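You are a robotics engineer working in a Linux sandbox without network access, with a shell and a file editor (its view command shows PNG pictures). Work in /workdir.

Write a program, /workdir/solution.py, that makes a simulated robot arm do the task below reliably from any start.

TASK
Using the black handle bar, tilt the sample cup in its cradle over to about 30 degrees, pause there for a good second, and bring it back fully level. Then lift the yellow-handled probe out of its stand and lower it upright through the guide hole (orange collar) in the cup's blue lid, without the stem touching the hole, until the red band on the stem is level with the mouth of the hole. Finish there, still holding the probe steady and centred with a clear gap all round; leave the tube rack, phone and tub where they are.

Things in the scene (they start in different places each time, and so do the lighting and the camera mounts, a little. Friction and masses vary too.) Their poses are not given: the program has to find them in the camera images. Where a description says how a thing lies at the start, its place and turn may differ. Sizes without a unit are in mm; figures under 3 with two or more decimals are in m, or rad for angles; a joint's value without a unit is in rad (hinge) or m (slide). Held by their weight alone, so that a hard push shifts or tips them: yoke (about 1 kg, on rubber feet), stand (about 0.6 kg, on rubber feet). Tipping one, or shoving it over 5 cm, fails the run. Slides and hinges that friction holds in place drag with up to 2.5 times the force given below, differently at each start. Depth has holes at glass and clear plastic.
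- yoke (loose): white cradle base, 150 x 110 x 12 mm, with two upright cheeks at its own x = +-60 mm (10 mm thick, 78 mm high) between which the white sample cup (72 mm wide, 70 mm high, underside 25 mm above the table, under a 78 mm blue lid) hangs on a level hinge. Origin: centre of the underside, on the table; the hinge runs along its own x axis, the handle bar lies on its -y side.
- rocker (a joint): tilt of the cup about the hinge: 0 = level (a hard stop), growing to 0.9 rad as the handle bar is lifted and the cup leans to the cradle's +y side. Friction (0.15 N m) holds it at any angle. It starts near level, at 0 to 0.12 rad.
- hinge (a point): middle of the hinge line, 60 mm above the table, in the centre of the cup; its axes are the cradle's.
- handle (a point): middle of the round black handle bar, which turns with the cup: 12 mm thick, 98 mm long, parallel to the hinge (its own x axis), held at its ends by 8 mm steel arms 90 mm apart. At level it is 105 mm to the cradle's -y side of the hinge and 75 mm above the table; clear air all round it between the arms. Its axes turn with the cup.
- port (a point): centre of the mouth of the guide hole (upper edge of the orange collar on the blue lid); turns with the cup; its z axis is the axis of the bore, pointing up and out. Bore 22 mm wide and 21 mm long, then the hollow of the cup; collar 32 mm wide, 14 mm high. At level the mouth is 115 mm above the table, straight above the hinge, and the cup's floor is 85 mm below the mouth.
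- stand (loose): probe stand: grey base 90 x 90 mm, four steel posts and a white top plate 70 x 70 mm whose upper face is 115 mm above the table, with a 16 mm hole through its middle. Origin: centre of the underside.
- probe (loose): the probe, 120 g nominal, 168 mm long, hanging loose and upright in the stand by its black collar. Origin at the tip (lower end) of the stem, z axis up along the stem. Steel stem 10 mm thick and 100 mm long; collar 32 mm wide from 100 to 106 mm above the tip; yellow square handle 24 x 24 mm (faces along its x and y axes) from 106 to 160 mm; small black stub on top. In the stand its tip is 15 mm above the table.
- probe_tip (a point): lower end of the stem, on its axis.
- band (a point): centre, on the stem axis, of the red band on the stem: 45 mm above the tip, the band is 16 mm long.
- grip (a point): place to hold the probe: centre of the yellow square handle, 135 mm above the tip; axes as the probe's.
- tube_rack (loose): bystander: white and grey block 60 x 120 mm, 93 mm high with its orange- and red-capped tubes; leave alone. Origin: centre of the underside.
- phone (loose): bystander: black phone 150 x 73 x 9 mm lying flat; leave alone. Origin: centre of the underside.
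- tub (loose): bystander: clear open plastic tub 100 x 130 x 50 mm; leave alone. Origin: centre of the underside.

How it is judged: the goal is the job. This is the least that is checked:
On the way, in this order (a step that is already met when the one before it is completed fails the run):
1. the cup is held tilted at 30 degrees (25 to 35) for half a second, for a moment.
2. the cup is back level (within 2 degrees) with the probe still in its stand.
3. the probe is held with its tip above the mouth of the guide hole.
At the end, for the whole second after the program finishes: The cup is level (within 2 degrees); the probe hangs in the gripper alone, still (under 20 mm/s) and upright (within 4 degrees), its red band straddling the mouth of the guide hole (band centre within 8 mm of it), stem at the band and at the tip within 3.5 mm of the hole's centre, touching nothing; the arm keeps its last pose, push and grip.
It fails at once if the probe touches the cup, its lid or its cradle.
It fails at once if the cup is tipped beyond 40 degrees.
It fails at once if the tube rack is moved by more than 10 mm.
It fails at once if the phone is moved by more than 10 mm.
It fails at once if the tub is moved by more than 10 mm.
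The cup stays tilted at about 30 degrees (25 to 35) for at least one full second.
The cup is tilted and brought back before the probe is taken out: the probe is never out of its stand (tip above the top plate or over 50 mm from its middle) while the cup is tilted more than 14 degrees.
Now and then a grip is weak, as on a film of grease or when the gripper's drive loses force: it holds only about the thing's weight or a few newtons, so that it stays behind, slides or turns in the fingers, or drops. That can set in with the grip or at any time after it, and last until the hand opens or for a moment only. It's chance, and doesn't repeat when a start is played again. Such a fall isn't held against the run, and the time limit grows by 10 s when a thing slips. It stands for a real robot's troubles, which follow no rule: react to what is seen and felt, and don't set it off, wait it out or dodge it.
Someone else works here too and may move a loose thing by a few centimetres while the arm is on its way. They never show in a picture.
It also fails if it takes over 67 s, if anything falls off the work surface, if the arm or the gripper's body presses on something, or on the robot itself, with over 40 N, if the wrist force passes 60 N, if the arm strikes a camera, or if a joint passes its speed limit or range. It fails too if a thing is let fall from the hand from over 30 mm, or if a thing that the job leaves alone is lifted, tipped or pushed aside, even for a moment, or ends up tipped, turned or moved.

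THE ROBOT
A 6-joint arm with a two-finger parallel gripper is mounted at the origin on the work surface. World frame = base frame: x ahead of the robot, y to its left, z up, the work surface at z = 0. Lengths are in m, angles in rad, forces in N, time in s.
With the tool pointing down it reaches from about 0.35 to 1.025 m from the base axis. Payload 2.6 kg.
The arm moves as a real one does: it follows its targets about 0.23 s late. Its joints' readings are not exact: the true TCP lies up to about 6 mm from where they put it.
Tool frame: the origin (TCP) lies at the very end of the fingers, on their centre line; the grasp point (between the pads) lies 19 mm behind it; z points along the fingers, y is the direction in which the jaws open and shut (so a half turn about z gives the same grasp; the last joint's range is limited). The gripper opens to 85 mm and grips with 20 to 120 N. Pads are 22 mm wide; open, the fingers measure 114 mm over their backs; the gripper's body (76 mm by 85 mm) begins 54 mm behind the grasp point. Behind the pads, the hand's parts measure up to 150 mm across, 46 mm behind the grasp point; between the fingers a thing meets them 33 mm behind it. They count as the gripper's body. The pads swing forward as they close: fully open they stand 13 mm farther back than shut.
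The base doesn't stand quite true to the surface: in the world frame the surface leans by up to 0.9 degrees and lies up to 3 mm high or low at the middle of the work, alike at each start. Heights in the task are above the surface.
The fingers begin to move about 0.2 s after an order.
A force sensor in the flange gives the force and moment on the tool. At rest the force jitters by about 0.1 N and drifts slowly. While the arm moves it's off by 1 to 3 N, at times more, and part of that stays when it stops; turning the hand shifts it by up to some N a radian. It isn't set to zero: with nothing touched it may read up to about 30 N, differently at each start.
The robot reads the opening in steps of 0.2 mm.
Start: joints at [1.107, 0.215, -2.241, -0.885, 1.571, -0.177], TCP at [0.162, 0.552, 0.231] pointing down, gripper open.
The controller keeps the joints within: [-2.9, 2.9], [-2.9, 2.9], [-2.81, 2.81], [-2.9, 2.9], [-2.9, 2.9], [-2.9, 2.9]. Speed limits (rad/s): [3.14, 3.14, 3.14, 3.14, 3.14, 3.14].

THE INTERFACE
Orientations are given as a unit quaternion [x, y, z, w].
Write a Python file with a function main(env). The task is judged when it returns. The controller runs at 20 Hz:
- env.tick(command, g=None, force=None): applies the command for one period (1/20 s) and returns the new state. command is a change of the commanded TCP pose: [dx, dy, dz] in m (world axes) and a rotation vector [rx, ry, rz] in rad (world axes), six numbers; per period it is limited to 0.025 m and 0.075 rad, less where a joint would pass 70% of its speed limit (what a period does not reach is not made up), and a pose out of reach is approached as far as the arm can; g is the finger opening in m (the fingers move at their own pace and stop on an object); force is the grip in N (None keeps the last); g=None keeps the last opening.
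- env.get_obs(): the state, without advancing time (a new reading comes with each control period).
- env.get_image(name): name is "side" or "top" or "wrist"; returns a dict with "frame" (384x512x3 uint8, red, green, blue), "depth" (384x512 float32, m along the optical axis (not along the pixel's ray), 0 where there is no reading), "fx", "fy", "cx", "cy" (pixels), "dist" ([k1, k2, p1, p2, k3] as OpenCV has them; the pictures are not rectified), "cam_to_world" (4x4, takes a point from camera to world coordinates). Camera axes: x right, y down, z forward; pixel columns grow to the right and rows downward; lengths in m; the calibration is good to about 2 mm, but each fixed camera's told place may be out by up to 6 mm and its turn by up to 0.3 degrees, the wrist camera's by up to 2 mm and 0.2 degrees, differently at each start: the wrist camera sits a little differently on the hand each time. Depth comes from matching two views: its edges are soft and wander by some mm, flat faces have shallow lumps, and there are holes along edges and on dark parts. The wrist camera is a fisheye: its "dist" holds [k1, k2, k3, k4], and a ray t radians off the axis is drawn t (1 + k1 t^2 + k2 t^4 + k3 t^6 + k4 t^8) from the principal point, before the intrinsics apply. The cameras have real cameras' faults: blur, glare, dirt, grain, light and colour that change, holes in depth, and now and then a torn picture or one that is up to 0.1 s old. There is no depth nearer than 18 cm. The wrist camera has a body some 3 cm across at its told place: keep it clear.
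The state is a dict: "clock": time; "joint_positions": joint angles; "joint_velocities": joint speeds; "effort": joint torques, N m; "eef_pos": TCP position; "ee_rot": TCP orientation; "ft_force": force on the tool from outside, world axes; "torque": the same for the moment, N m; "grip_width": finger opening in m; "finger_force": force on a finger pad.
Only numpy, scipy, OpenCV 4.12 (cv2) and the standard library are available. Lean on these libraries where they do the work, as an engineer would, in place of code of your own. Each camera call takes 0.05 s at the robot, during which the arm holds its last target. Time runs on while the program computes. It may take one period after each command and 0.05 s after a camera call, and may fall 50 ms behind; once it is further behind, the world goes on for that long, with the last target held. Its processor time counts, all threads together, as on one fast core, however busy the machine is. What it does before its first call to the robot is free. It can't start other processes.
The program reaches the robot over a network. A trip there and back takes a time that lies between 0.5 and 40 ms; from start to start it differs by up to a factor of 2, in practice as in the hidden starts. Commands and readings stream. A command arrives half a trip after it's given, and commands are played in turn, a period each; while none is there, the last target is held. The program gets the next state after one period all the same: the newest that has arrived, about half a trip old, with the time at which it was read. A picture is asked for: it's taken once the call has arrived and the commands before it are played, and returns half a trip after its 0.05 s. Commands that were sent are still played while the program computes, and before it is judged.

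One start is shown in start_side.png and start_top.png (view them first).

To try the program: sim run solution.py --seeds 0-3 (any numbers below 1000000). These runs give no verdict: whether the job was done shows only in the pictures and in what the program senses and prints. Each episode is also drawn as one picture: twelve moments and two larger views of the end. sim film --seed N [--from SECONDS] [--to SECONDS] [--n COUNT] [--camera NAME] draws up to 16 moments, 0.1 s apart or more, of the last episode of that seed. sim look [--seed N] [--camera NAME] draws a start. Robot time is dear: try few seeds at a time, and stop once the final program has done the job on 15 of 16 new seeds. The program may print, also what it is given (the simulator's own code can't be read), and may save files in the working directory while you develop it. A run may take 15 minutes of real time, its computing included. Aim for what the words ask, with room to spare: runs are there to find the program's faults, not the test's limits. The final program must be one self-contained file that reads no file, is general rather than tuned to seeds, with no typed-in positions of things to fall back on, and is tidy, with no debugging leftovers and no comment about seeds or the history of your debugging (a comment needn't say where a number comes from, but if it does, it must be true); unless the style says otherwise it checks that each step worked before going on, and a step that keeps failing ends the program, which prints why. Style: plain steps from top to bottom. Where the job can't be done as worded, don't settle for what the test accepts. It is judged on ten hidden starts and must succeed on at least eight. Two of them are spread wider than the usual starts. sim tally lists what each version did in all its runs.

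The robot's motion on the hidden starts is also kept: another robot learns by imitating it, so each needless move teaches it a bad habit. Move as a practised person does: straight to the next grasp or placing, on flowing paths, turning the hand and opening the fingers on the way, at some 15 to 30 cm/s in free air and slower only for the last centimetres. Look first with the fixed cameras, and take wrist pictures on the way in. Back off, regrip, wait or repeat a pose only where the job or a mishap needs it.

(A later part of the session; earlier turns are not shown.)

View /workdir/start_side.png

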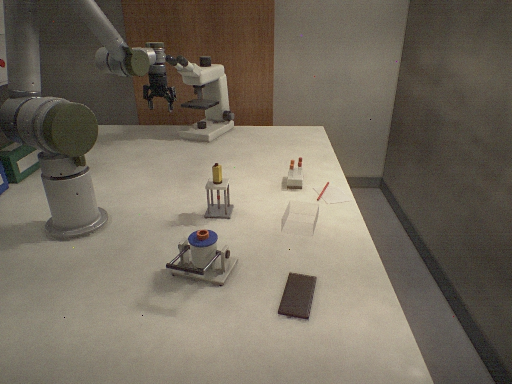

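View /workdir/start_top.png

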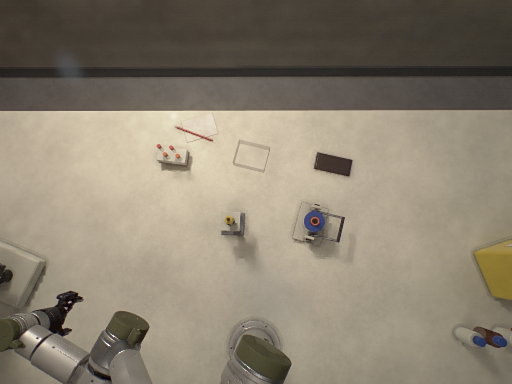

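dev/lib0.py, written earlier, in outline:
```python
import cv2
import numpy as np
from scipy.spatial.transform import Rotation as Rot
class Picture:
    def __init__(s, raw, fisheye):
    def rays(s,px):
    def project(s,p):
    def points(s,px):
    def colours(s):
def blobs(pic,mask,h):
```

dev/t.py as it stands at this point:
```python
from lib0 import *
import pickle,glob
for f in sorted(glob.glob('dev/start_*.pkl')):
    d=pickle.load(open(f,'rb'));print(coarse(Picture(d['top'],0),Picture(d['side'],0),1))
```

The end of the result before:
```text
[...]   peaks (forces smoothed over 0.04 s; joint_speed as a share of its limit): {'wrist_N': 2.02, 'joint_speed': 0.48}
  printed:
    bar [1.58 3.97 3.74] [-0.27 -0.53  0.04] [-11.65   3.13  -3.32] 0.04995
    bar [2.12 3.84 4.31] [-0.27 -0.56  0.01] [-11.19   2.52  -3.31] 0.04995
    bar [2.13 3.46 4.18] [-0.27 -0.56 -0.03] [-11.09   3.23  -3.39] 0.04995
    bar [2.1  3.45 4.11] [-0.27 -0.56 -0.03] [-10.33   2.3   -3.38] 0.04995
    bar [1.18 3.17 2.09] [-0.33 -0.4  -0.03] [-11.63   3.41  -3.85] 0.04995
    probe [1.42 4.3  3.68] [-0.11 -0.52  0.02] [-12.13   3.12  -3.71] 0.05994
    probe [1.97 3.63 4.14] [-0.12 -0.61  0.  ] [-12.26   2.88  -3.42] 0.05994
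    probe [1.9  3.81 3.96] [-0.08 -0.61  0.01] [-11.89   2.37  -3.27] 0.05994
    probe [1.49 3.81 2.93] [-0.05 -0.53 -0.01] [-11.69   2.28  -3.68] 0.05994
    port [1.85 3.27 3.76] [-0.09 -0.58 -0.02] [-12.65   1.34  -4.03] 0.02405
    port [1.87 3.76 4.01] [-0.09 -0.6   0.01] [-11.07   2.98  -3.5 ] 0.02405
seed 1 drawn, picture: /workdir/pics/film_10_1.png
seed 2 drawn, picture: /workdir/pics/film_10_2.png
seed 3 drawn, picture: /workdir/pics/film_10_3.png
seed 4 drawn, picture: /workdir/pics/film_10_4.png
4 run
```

```bash
cd /workdir; cat > dev/v.py <<'E'
import pickle,glob,cv2,numpy as np
F=sorted(glob.glob('dev/col_*.pkl'));print(F)
D=[pickle.load(open(f,'rb')) for f in F]
cv2.imwrite('dev/a.png',np.vstack([np.hstack([d['w'][i][1]['frame'][...,::-1] for i in (0,2,3)]) for d in D]))
cv2.imwrite('dev/b.png',np.vstack([np.hstack([d['w'][i][1]['frame'][...,::-1] for i in (5,7,10)]) for d in D]))
from scipy.spatial.transform import Rotation as Rot
for t,im,o in D[0]['w'][:4]:
    R=Rot.from_quat(o['ee_rot']).as_matrix();M=np.array(im['cam_to_world']);print(R.T@(M[:3,3]-o['eef_pos']),np.round(R.T@M[:3,:3],4).tolist())
for p,o in D[0]['log'][:75:2]: print(round(o['clock'],3),np.round(p*1e3,1),np.round(o['eef_pos']*1e3,1),np.round(o['ft_force'],1))
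E
python3 dev/v.py
```

View /workdir/dev/a.png

View /workdir/dev/b.png

```text
['dev/col_12442.pkl', 'dev/col_12476.pkl', 'dev/col_12497.pkl', 'dev/col_12507.pkl']
[ 0.07462046  0.01366735 -0.14304124] [[0.0003, -0.957, -0.2901], [1.0, 0.0003, 0.0002], [-0.0001, -0.2901, 0.957]]
[ 0.07462523  0.01375216 -0.14314223] [[0.0002, -0.957, -0.29], [1.0, 0.0001, 0.0002], [-0.0002, -0.29, 0.957]]
[ 0.07462496  0.01373066 -0.14311254] [[0.0002, -0.957, -0.2901], [1.0, 0.0002, 0.0002], [-0.0002, -0.2901, 0.957]]
[ 0.07462441  0.01373343 -0.1431153 ] [[0.0002, -0.957, -0.2901], [1.0, 0.0002, 0.0002], [-0.0002, -0.2901, 0.957]]
0.192 [160.6 547.5 227.6] [160.3 548.  227.6] [  1.4 -10.1  -4.5]
0.292 [162.5 543.9 227.8] [160.3 548.  227.6] [  1.3 -10.1  -4.5]
0.392 [166.3 536.8 228. ] [160.4 548.  228.1] [ 1.  -9.8 -5. ]
0.492 [171.8 526.4 228.5] [162.7 547.2 230.5] [ 1.5 -9.1 -4.1]
0.592 [178.9 513.1 229. ] [166.1 541.7 231.2] [ 0.9 -9.3 -4.7]
0.692 [187.4 496.9 229.7] [171.3 532.8 231.7] [ 0.7 -9.3 -5.5]
0.792 [197.4 478.1 230.4] [178.2 521.  232.5] [ 1.  -9.1 -4.4]
0.892 [208.6 457.  231.3] [186.4 506.2 233.4] [ 1.3 -9.5 -4.3]
0.992 [221.  433.6 232.3] [196.  488.8 234.3] [ 1.5 -9.3 -4.5]
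1.092 [234.5 408.3 233.3] [206.8 469.  235.3] [ 0.1 -9.1 -4.4]
1.192 [248.8 381.3 234.4] [218.8 446.9 236.5] [ 0.4 -9.6 -4.9]
1.292 [264.  352.7 235.6] [232.  423.1 238. ] [ 0.6 -9.6 -3.1]
1.392 [279.9 322.8 236.8] [246.8 397.8 240.3] [ 1.5 -9.4 -4.6]
1.492 [296.3 291.8 238.1] [262.1 370.5 242.2] [ 0.5 -9.4 -4.1]
1.592 [313.3 259.8 239.4] [277.7 341.2 243.4] [-0.2 -8.2 -5.7]
1.692 [330.6 227.2 240.7] [294.  310.9 244.7] [  0.3 -10.1  -4.4]
1.792 [348.2 194.1 242.1] [310.8 279.6 246. ] [-1.4 -8.6 -4. ]
1.892 [365.9 160.7 243.5] [328.  247.5 247.4] [ -0.3 -10.4  -3.3]
1.992 [383.6 127.3 244.8] [345.4 214.8 248.7] [-0.3 -9.7 -4.4]
2.092 [401.3  94.1 246.2] [362.8 181.6 249.9] [  1.3 -10.   -4.4]
2.192 [418.7  61.2 247.5] [377.2 147.9 249.1] [ 0.8 -8.9 -6.9]
2.292 [435.9  28.9 248.9] [395.1 115.  252.3] [ 1.4 -9.4 -3.4]
2.392 [452.6  -2.6 250.1] [411.8  82.2 253.5] [ 0.7 -9.9 -3.2]
2.492 [468.8 -33.1 251.4] [427.9  49.9 254.1] [-0.2 -9.3 -4.8]
2.592 [484.4 -62.4 252.6] [444.1  18.2 255.1] [-0.7 -8.9 -4.8]
2.692 [499.1 -90.3 253.7] [460.3 -12.5 256.6] [ -0.5 -10.6  -3.5]
2.792 [ 513.  -116.5  254.8] [476.  -42.2 257.9] [ -1.2 -10.   -3.4]
2.892 [ 526.  -140.8  255.8] [491.4 -70.9 259.8] [-1.9 -9.6 -4.2]
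2.992 [ 537.8 -163.1  256.7] [506.5 -98.3 261.9] [ -1.7 -10.8  -4.6]
3.092 [ 548.4 -183.1  257.5] [ 519.5 -123.6  262.7] [ -1.6 -10.1  -6.6]
3.192 [ 557.7 -200.6  258.3] [ 531.5 -146.9  263.5] [ -0.8 -10.9  -5.6]
3.292 [ 565.5 -215.4  258.9] [ 542.5 -168.   264.2] [ -1.1 -10.   -5.1]
3.392 [ 571.8 -227.3  259.3] [ 552.1 -186.8  264.8] [ -1.1 -11.3  -4.6]
3.492 [ 576.5 -236.   259.7] [ 560.5 -202.9  265.2] [ -1.4 -11.   -6.2]
3.592 [ 579.4 -241.4  259.9] [ 567.4 -216.   265.5] [ -1.6 -10.4  -5.7]
3.692 [ 580.3 -243.3  260. ] [ 573.6 -226.2  265. ] [ -2.1 -11.1  -5.5]
3.792 [ 580.3 -243.3  260. ] [ 577.7 -233.   264.3] [ -1.3 -10.3  -4.5]
3.892 [ 580.3 -243.3  260. ] [ 580.  -236.6  263.8] [ -1.9 -10.5  -3.8]
```

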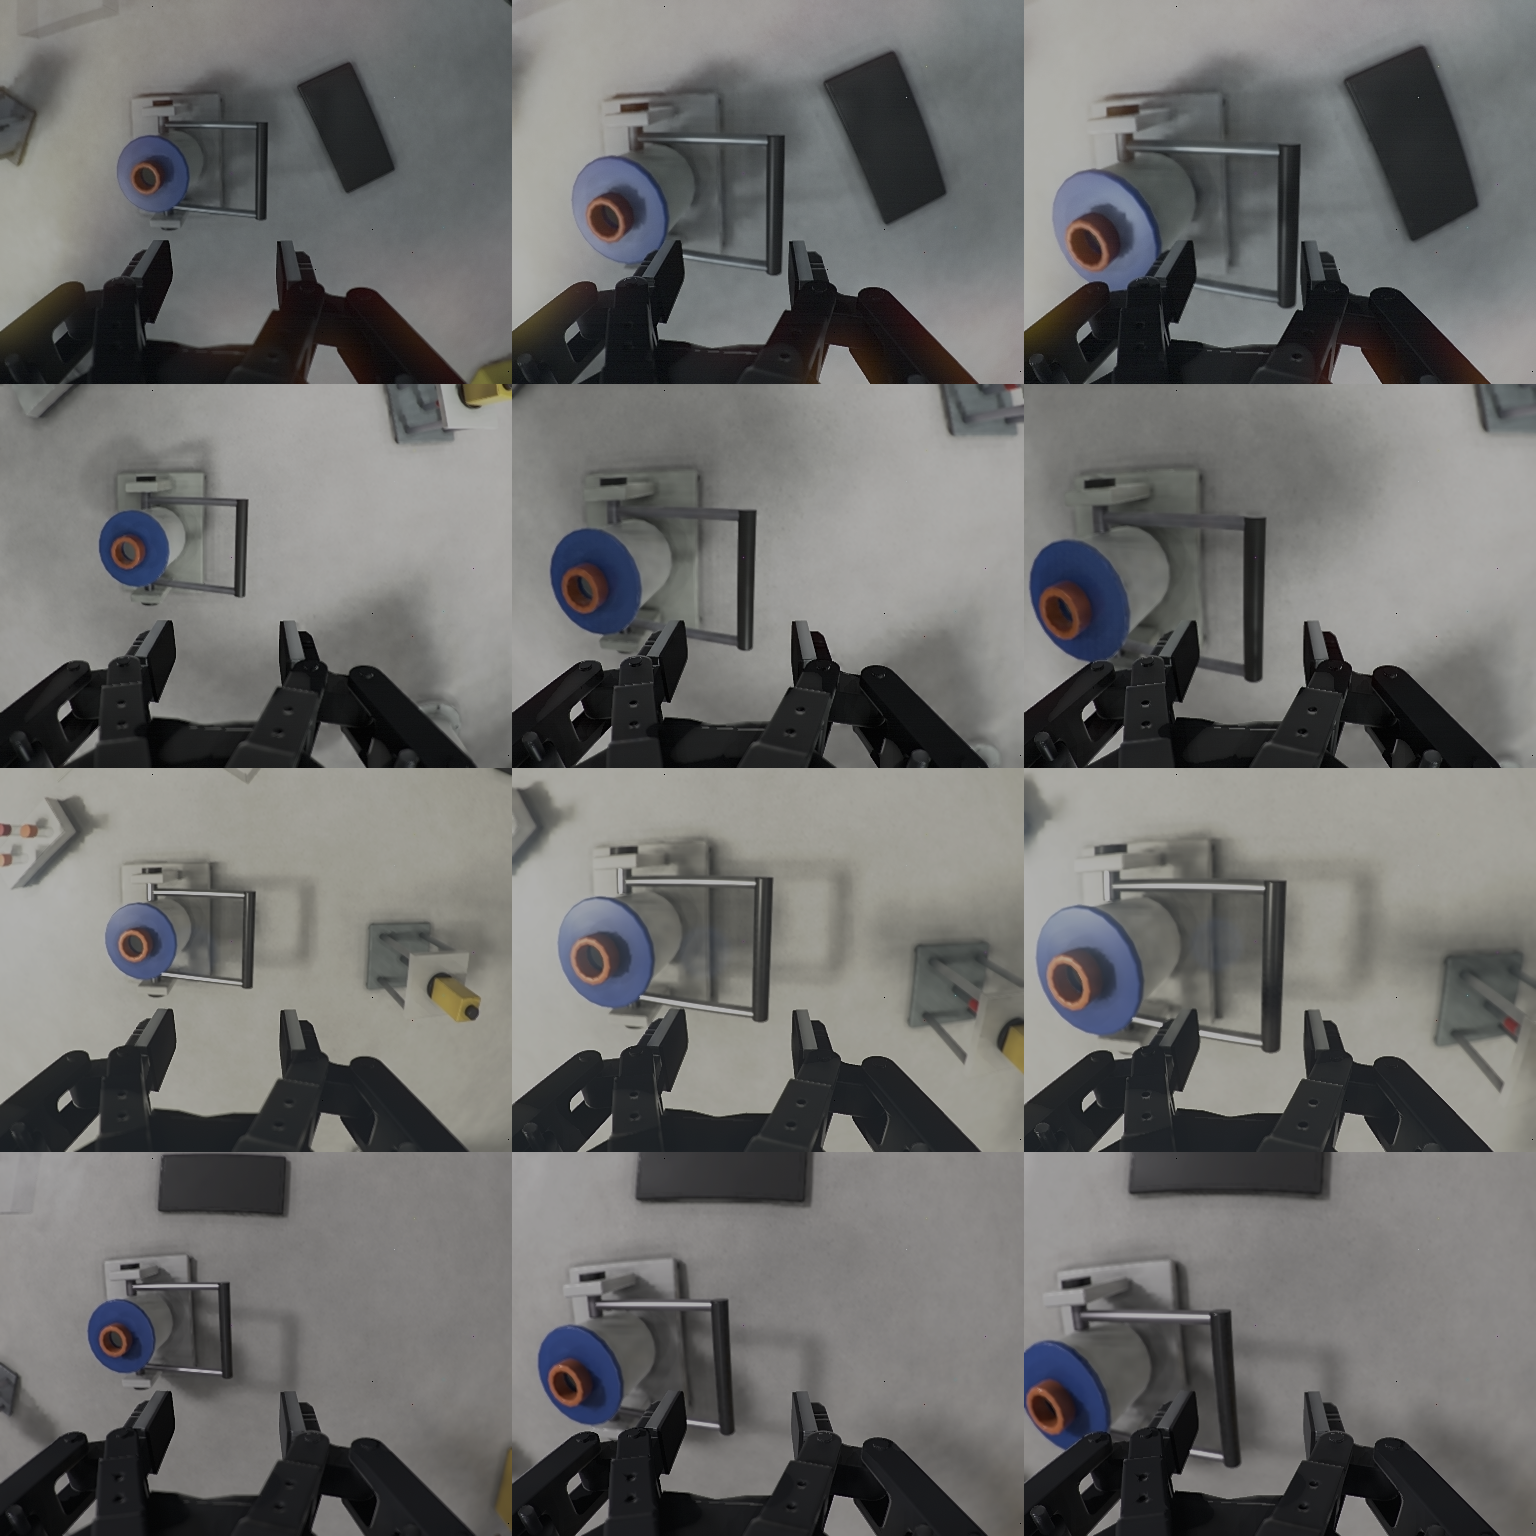

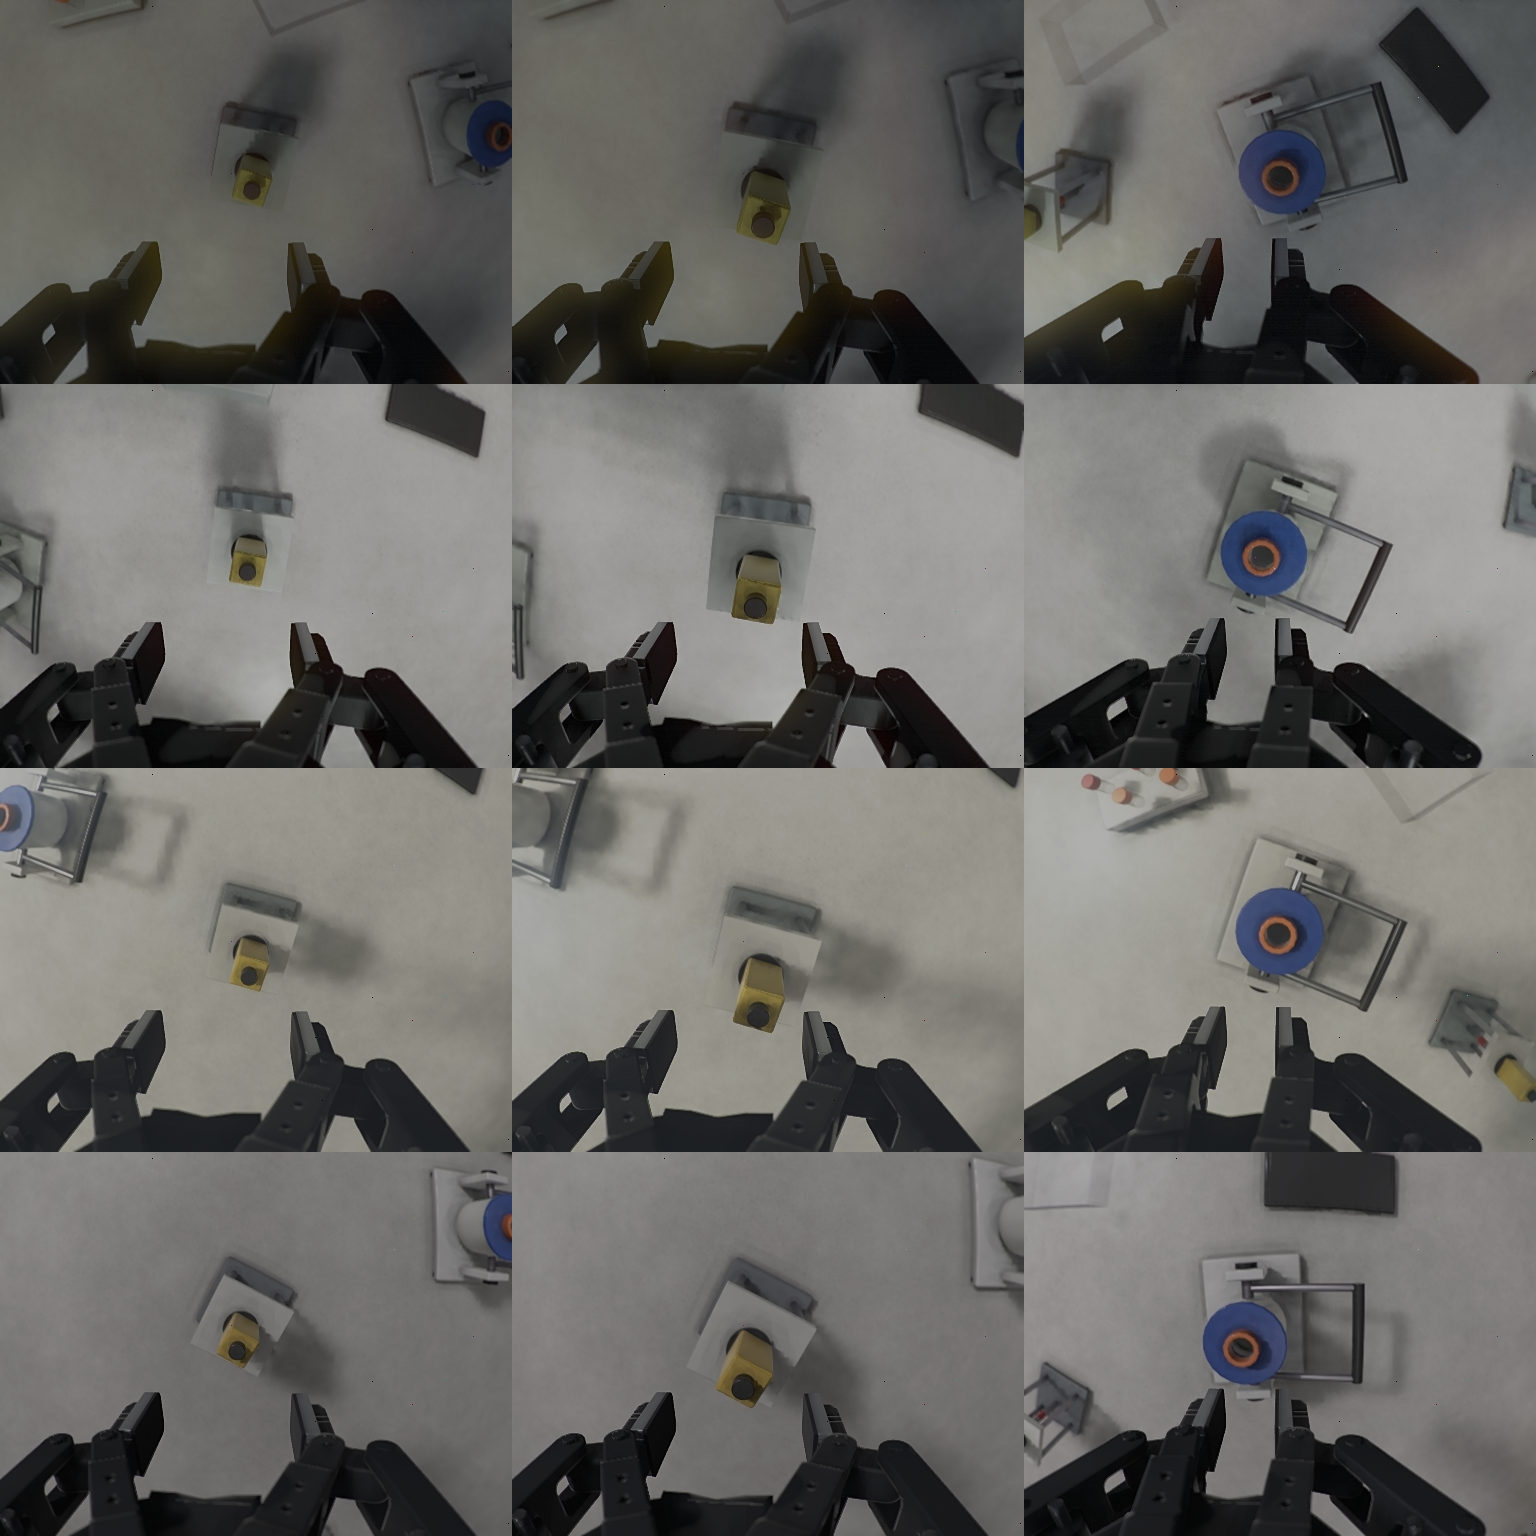

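```bash
cd /workdir; cat > dev/vis.py <<'E'
from collections import namedtuple
from itertools import product

import cv2
import numpy as np
from scipy.optimize import least_squares
from scipy.spatial.transform import Rotation

cv2.setNumThreads(1)
MM = 0.001
DEG = np.pi / 180

def pose(xyz=(0, 0, 0), rotvec=(0, 0, 0)):
    T = np.eye(4)
    T[:3, :3] = cv2.Rodrigues(np.array(rotvec, float))[0]
    T[:3, 3] = xyz
    return T

def apply(T, points):
    return np.asarray(points) @ T[:3, :3].T + T[:3, 3]

def cylinder(radius, z0, z1):
    a = np.linspace(0, 2 * np.pi, 40, endpoint=False)
    return MM * np.vstack([np.c_[radius * np.cos(a), radius * np.sin(a), np.full(len(a), z)] for z in (z0, z1)])

def box(xs, ys, zs):
    return MM * np.array(list(product(xs, ys, zs)), float)

BAR = np.array([0, -105, 15]) * MM
def cup_parts(l0=37,l1=41,rl=39,rc=16):
  return [(cylinder(rc, l1, 55), 'orange'), (cylinder(rl, l0, l1), 'blue'), (cylinder(6, -49, 49)[:, ::-1] + BAR, 'dark')]
CUP=cup_parts()
PROBE = [(cylinder(6, 160, 168), 'grey'), (box((-12, 12), (-12, 12), (106, 160)), 'yellow'), (cylinder(16, 100, 106), 'dark')]
CH={'orange':(1,0,-1),'blue':(-.5,-.5,1),'yellow':(.5,.5,-1),'grey':(-.5,-.5,0),'dark':(-1/3,)*3,'red':(1,-1,0)}
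def cup_pose(s): return pose(s[:3],(0,0,s[3]))@pose(rotvec=(s[4],0,0))
class Picture:
    def __init__(s, raw, fisheye, frame=np.eye(4)):
        s.depth=raw['depth']; s.lens=cv2.fisheye if fisheye else cv2
        s.K=np.array([[raw['fx'],0,raw['cx']],[0,raw['fy'],raw['cy']],[0,0,1.]]); s.dist=np.array(raw['dist'],float)
        s.T=frame@np.array(raw['cam_to_world']); s.inv=np.linalg.inv(s.T); s.eye=s.T[:3,3]
        f=cv2.GaussianBlur(raw['frame'].astype('f4'),(0,0),.8)
        s.rgb=f/np.median(f[130:240:4,60:450:4].reshape(-1,3),0); s.hidden=np.zeros((384,512),'u1'); s.raw=raw['frame']
    def rays(s,px):
        x=s.lens.undistortPoints(np.asarray(px,float).reshape(-1,1,2),s.K,s.dist)[:,0]
        return np.c_[x,np.ones(len(x))]@s.T[:3,:3].T
    def project(s,p):
        c=apply(s.inv,np.reshape(p,(-1,1,3)))
        return s.lens.projectPoints(c,np.zeros(3),np.zeros(3),s.K,s.dist)[0].reshape(np.shape(p)[:-1]+(2,))
    def points(s,px):
        z=s.depth[px[:,1],px[:,0]]
        return (s.eye+s.rays(px)*z[:,None])[z>0]
    def sample(s,px): return cv2.remap(s.rgb,px.astype('f4'),None,cv2.INTER_LINEAR,borderMode=cv2.BORDER_REPLICATE)
def plane(pic,c,rad):
    p=pic.points(np.mgrid[4:512:8,4:384:8].reshape(2,-1).T.copy()); p=p[(abs(p[:,2])<.025)&(np.linalg.norm(p[:,:2]-c[:2],axis=1)<rad)]
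    A=np.c_[p[:,:2]-c[:2],np.ones(len(p))];k=np.ones(len(p),bool)
    for _ in range(5):
        s=np.linalg.lstsq(A[k],p[k,2],rcond=None)[0];r=abs(p[:,2]-A@s);k=r<3*np.median(r)
    return s
def edges(pic,parts,T,reach):
    hidden=pic.hidden.copy(); out=[]
    steps=np.arange(-reach-1,reach+1.1,.5)
    for k,(verts,colour) in enumerate(parts):
        c=apply(pic.inv@T,verts)
        ring=verts[cv2.convexHull((c[:,:2]/c[:,2:]).astype('f4'),returnPoints=False)[:,0]]
        ring=np.vstack([ring,ring[:1]])
        arc=np.r_[0,np.cumsum(np.linalg.norm(np.diff(pic.project(apply(T,ring)),axis=0),axis=1))]
        at=np.linspace(0,arc[-1],int(np.clip(arc[-1]/3,16,110)),endpoint=False)
        pts=np.stack([np.interp(at,arc,ring[:,i]) for i in range(3)],1)
        px=pic.project(apply(T,pts)); t=np.roll(px,-1,0)-np.roll(px,1,0)
        n=np.c_[t[:,1],-t[:,0]]/np.linalg.norm(t,axis=1)[:,None]
        ij=np.round(px).astype('i4'); seen=((ij>4)&(ij<(507,379))).all(1)
        seen[seen]=hidden[ij[seen,1],ij[seen,0]]==0
        cv2.fillPoly(hidden,[ij],1); cv2.polylines(hidden,[ij],True,1,4)
        if colour is None or not seen.any(): continue
        pts,px,n=pts[seen],px[seen],n[seen]
        prof=pic.sample(px[:,None]+steps[:,None]*n[:,None])@np.array(CH[colour])
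        g=prof[:,:-2]-prof[:,2:]
        i=g[:,1:-1].argmax(1)+1; r=np.arange(len(i)); a,b,c=g[r,i-1],g[r,i],g[r,i+1]
        off=steps[i+1]+.25*(c-a)/np.maximum(2*b-a-c,1e-6)
        good=(b>=a)&(b>=c)&(b>max(.02,.3*np.median(b)))
        out.append((pts,px+np.where(good,off,0)[:,None]*n,n,good,np.full(len(i),k)))
    return [np.concatenate(x) for x in zip(*out)]
def fit(pic,parts,pose_of,guess,spread,reaches=(10,5,3)):
    u=np.zeros(len(guess)); spread=np.array(spread)
    for reach in reaches:
        pts,tg,n,good,k=edges(pic,parts,pose_of(guess+u*spread),reach)
        def miss(u): return ((pic.project(apply(pose_of(guess+u*spread),pts))-tg)*n).sum(1)
        sc=reach/5
        def cost(u):
            r=miss(u)[good]; return np.r_[.7*sc*np.sign(r)*np.sqrt(np.log1p((r/sc)**2)),u]
        u=least_squares(cost,u,method='trf',xtol=1e-2,ftol=1e-3,max_nfev=12).x
    r=miss(u); pic.dbg=(pic.project(apply(pose_of(guess+u*spread),pts)),tg,good,r,k)
    return guess+u*spread,np.mean(good&(abs(r)<1.2))
def draw(pic,c=None,r=96,z=2):
    px,tg,good,res,k=pic.dbg
    im=cv2.resize(np.clip(pic.rgb[...,::-1]*170,0,255).astype('u1'),None,fx=z,fy=z,interpolation=cv2.INTER_CUBIC)
    for p,t,g in zip(px,tg,good):
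        cv2.circle(im,tuple(np.round((p+.5)*z-.5).astype(int).tolist()),1,(0,255,0) if g else (0,0,255),-1)
    c=(px.min(0)+px.max(0))/2 if c is None else np.array(c)
    return cv2.getRectSubPix(im,(2*r*z,2*r*z),tuple(np.round(c*z)+.5))
E
cat > dev/t.py <<'E'
from vis import *
import lib0,pickle,glob,time
np.set_printoptions(suppress=True,precision=2,linewidth=170)
FR=np.linalg.inv(pose((.55,0,-.002),(.004,-.011,0)))
FR=pose((.55,0,0))@FR
ims=[];ims2=[]
for f in sorted(glob.glob('dev/col_*.pkl')):
    d=pickle.load(open(f,'rb'));lid,yaw,pr,_=lib0.coarse(lib0.Picture(d['top'],0),None)
    print(f);row=[];row2=[]
    for j,(tag,raw,o) in enumerate(d['w']):
        t0=time.time()
        p=Picture(raw,1,FR); H=FR@pose(o['eef_pos'],Rotation.from_quat(o['ee_rot']).as_rotvec()); w=o['grip_width']*500
        for sg in(-1,1):
            for b in box((-14,14),(sg*(w-2),sg*(w+16)),(-45,0)),box((-22,22),(sg*(w-2),sg*80),(-90,-35)):
                cv2.fillConvexPoly(p.hidden,cv2.convexHull(p.project(apply(H,b)).astype('i4')),1)
        pl=plane(p,H[:3,3],.25)
        m=(p.rgb@np.array(CH['yellow' if tag=='probe' else 'blue'],'f4'))/(p.rgb.sum(2)+.3)>.1; m&=p.hidden==0
        cs=cv2.findContours(m.astype('u1'),0,1)[0];M=cv2.moments(cv2.convexHull(max(cs,key=cv2.contourArea)));r=p.rays([M['m10']/M['m00'],M['m01']/M['m00']])[0]
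        c=p.eye+r*((.152 if tag=='probe' else .1)+pl[2]-p.eye[2])/r[2]
        t1=time.time()
        if tag=='probe':
            s,q=max([fit(p,PROBE,lambda s:pose(s[:3],(0,0,s[3])),np.r_[c[:2],.015+pl[2],a],[.01,.01,.01,.5],(6,4,2)) for a in (-.5,0,.5)],key=lambda x:x[1]);row2.append(draw(p,r=48,z=4))
        else:
            s,q=fit(p,CUP,cup_pose,np.r_[c[:2],.06+pl[2],yaw,.05],[.01,.01,.01,.2,.2],(12,6,3,3))
            if j in(0,2,3,10): row.append(cv2.resize(draw(p,r=140),(384,384)))
        px,tg,good,res,k=p.dbg
        print(tag,round(H[2,3],3),pl*1e3,s[:3]*1e3,s[3:]/DEG,round(q,2),np.array([np.median(res[good&(k==i)]) for i in range(3)]),'%.0f %.0f ms'%((t1-t0)*1e3,(time.time()-t1)*1e3))
    ims.append(np.hstack(row));ims2.append(np.vstack(row2))
cv2.imwrite('dev/a.png',np.vstack(ims));cv2.imwrite('dev/b.png',np.hstack(ims2))
E
OPENBLAS_NUM_THREADS=1 python3 dev/t.py
```

View /workdir/dev/a.png

View /workdir/dev/b.png

```text
dev/col_12442.pkl
bar 0.266 [ 4.64 -7.75  4.67] [ 554.97 -161.04   62.12] [19.68 -7.81] 0.94 [0.77 0.19 0.27] 8 34 ms
bar 0.207 [ 4.42 -7.71  4.47] [ 572.06 -172.64   54.34] [30.82 -6.1 ] 0.07 [-1.09  0.16  0.01] 9 24 ms
bar 0.157 [ 4.07 -8.07  4.24] [ 569.58 -167.03   48.54] [12.3  -9.36] 0.12 [ 0.21  0.13 -0.45] 7 26 ms
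bar 0.117 [ 4.29 -7.97  4.07] [ 588.3  -168.42   58.36] [23.68  2.8 ] 0.06 [  nan -0.04  0.06] 7 30 ms
bar 0.265 [ 4.68 -8.27  4.7 ] [ 554.98 -161.08   62.05] [19.79 -7.89] 0.94 [0.78 0.17 0.32] 8 18 ms
probe 0.267 [ 7.03 -2.64  4.21] [323.43 169.9   19.21] [-28.65] 0.0 [nan nan nan] 7 25 ms
probe 0.226 [ 7.66 -2.73  3.86] [361.52 162.95  18.86] [-28.65] 0.0 [nan nan nan] 8 19 ms
probe 0.201 [ 7.06 -2.72  3.71] [507.58 115.56  14.16] [-18.49] 0.78 [ 0.05 -0.2  -0.05] 7 40 ms
probe 0.265 [ 7.56 -3.09  4.13] [324.19 168.55  19.13] [-28.65] 0.0 [nan nan nan] 6 17 ms
port 0.276 [ 5.33 -6.28  4.65] [ 554.56 -161.58   60.02] [19.88 -8.17] 0.9 [0.62 0.05 0.32] 6 14 ms
port 0.247 [ 5.52 -6.73  4.47] [ 554.53 -161.47   60.17] [19.86 -8.15] 0.91 [0.6  0.03 0.32] 6 18 ms
dev/col_12476.pkl
bar 0.266 [ 7.39 -1.87  2.91] [487.13 282.64  59.81] [-19.91  -7.53] 0.96 [0.48 0.31 0.33] 6 17 ms
bar 0.206 [ 7.63 -1.03  2.46] [487.13 282.91  59.98] [-19.98  -6.95] 0.92 [0.75 0.28 0.59] 6 15 ms
bar 0.156 [ 7.72 -1.13  1.86] [486.83 283.3   59.87] [-20.01  -6.26] 0.87 [0.88 0.16 0.56] 6 19 ms
bar 0.116 [ 7.46 -0.92  1.42] [486.47 283.78  59.88] [-20.2   -5.26] 0.89 [0.4  0.16 0.57] 6 22 ms
bar 0.265 [ 7.19 -1.22  3.  ] [487.06 282.59  59.96] [-19.88  -7.61] 0.96 [0.53 0.26 0.41] 6 14 ms
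probe 0.266 [ 5.74 -6.18  3.23] [546.11 -84.63  12.77] [-10.76] 0.9 [ 0.02  0.06 -0.22] 6 32 ms
probe 0.226 [ 5.9  -6.09  2.96] [545.91 -84.45  13.33] [-11.67] 0.94 [ 0.05 -0.06 -0.16] 6 36 ms
probe 0.201 [ 5.93 -5.93  2.84] [545.69 -84.38  13.35] [-10.37] 0.86 [ 0.66  0.03 -0.2 ] 6 42 ms
probe 0.266 [ 5.77 -6.24  3.25] [546.26 -84.66  13.2 ] [-11.35] 0.93 [ 0.05 -0.35 -0.29] 6 34 ms
port 0.275 [7.32 0.21 2.87] [484.61 283.44  56.46] [-19.65  -7.37] 0.93 [0.42 0.07 0.34] 6 13 ms
port 0.246 [7.28 0.38 2.67] [484.55 283.5   56.81] [-19.74  -7.35] 0.92 [0.58 0.03 0.36] 6 17 ms
dev/col_12497.pkl
bar 0.265 [ 8.   -4.93  3.34] [570.23 199.74  61.04] [-19.55  -7.64] 0.94 [0.47 0.3  0.42] 6 19 ms
bar 0.206 [ 8.01 -5.44  2.99] [570.33 200.13  61.39] [-19.62  -7.04] 0.93 [0.61 0.24 0.58] 6 15 ms
bar 0.156 [ 6.95 -4.98  2.76] [586.47 185.95  68.48] [-19.77  -6.16] 0.45 [0.43 0.22 0.02] 6 27 ms
bar 0.116 [ 7.65 -4.91  2.46] [592.34 168.84  73.21] [-20.18   8.7 ] 0.06 [ 0.   -1.64 -0.11] 6 26 ms
bar 0.264 [ 8.21 -5.14  3.3 ] [587.01 190.33  61.38] [-19.57  -7.62] 0.93 [0.61 0.32 0.37] 6 16 ms
probe 0.267 [ 6.93 -8.64  3.63] [438.29 -76.95  15.  ] [-15.21] 0.99 [ 0.09 -0.16 -0.32] 6 37 ms
probe 0.227 [ 6.63 -8.82  3.42] [438.3  -76.73  15.5 ] [-15.56] 0.92 [ 0.08 -0.01 -0.04] 6 39 ms
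probe 0.202 [ 6.95 -8.81  3.2 ] [437.72 -76.54  14.17] [-16.37] 0.87 [ 0.08  0.04 -0.14] 6 39 ms
probe 0.267 [ 6.94 -8.86  3.72] [438.22 -76.92  14.88] [-15.71] 0.96 [ 0.06  0.12 -0.14] 7 37 ms
port 0.275 [ 8.94 -3.89  3.21] [584.71 191.02  58.21] [-19.53  -6.58] 0.94 [0.38 0.05 0.24] 7 14 ms
port 0.245 [ 9.08 -3.55  3.05] [584.47 191.09  58.29] [-19.49  -6.56] 0.94 [0.42 0.01 0.3 ] 6 17 ms
dev/col_12507.pkl
bar 0.267 [ 2.83 -7.66  5.84] [ 563.18 -238.2    62.59] [ 2.85 -7.07] 0.94 [0.49 0.45 0.62] 7 18 ms
bar 0.207 [ 3.43 -7.91  5.53] [ 563.13 -238.2    63.68] [ 2.95 -7.01] 0.84 [0.59 0.3  0.74] 6 15 ms
bar 0.157 [ 3.92 -8.19  5.32] [ 562.78 -236.93   63.21] [ 2.95 -5.14] 0.81 [0.47 0.21 0.78] 7 24 ms
bar 0.117 [ 4.38 -8.08  5.1 ] [ 576.81 -231.27   66.27] [2.76 4.16] 0.48 [-0.04   nan  0.02] 7 25 ms
bar 0.266 [ 3.16 -7.54  5.83] [ 563.16 -238.23   62.82] [ 2.89 -7.06] 0.93 [0.49 0.39 0.61] 6 14 ms
probe 0.267 [ 7.28 -3.15  5.26] [441.1   65.08  15.61] [-29.42] 0.85 [ 0.    0.09 -0.1 ] 6 35 ms
probe 0.227 [ 6.87 -3.32  4.89] [440.88  65.15  15.14] [-29.97] 0.91 [ 0.03  0.   -0.  ] 6 37 ms
probe 0.202 [ 7.77 -3.41  4.63] [440.8   65.22  15.18] [-30.2] 0.82 [ 0.07  0.07 -0.08] 6 37 ms
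probe 0.266 [ 7.59 -3.52  5.22] [441.15  65.03  15.79] [-29.13] 0.9 [-0.14  0.11  0.04] 7 45 ms
port 0.277 [ 4.05 -6.83  5.71] [ 561.6  -238.14   60.51] [ 3.19 -6.78] 0.93 [0.45 0.07 0.49] 7 17 ms
port 0.247 [ 4.39 -6.93  5.54] [ 561.51 -237.94   60.65] [ 2.97 -6.63] 0.94 [0.49 0.06 0.45] 8 19 ms
numpy/_core/fromnumeric.py:3860: RuntimeWarning: Mean of empty slice.
  return _methods._mean(a, axis=axis, dtype=dtype,
numpy/_core/_methods.py:144: RuntimeWarning: invalid value encountered in scalar divide
  ret = ret.dtype.type(ret / rcount)
```

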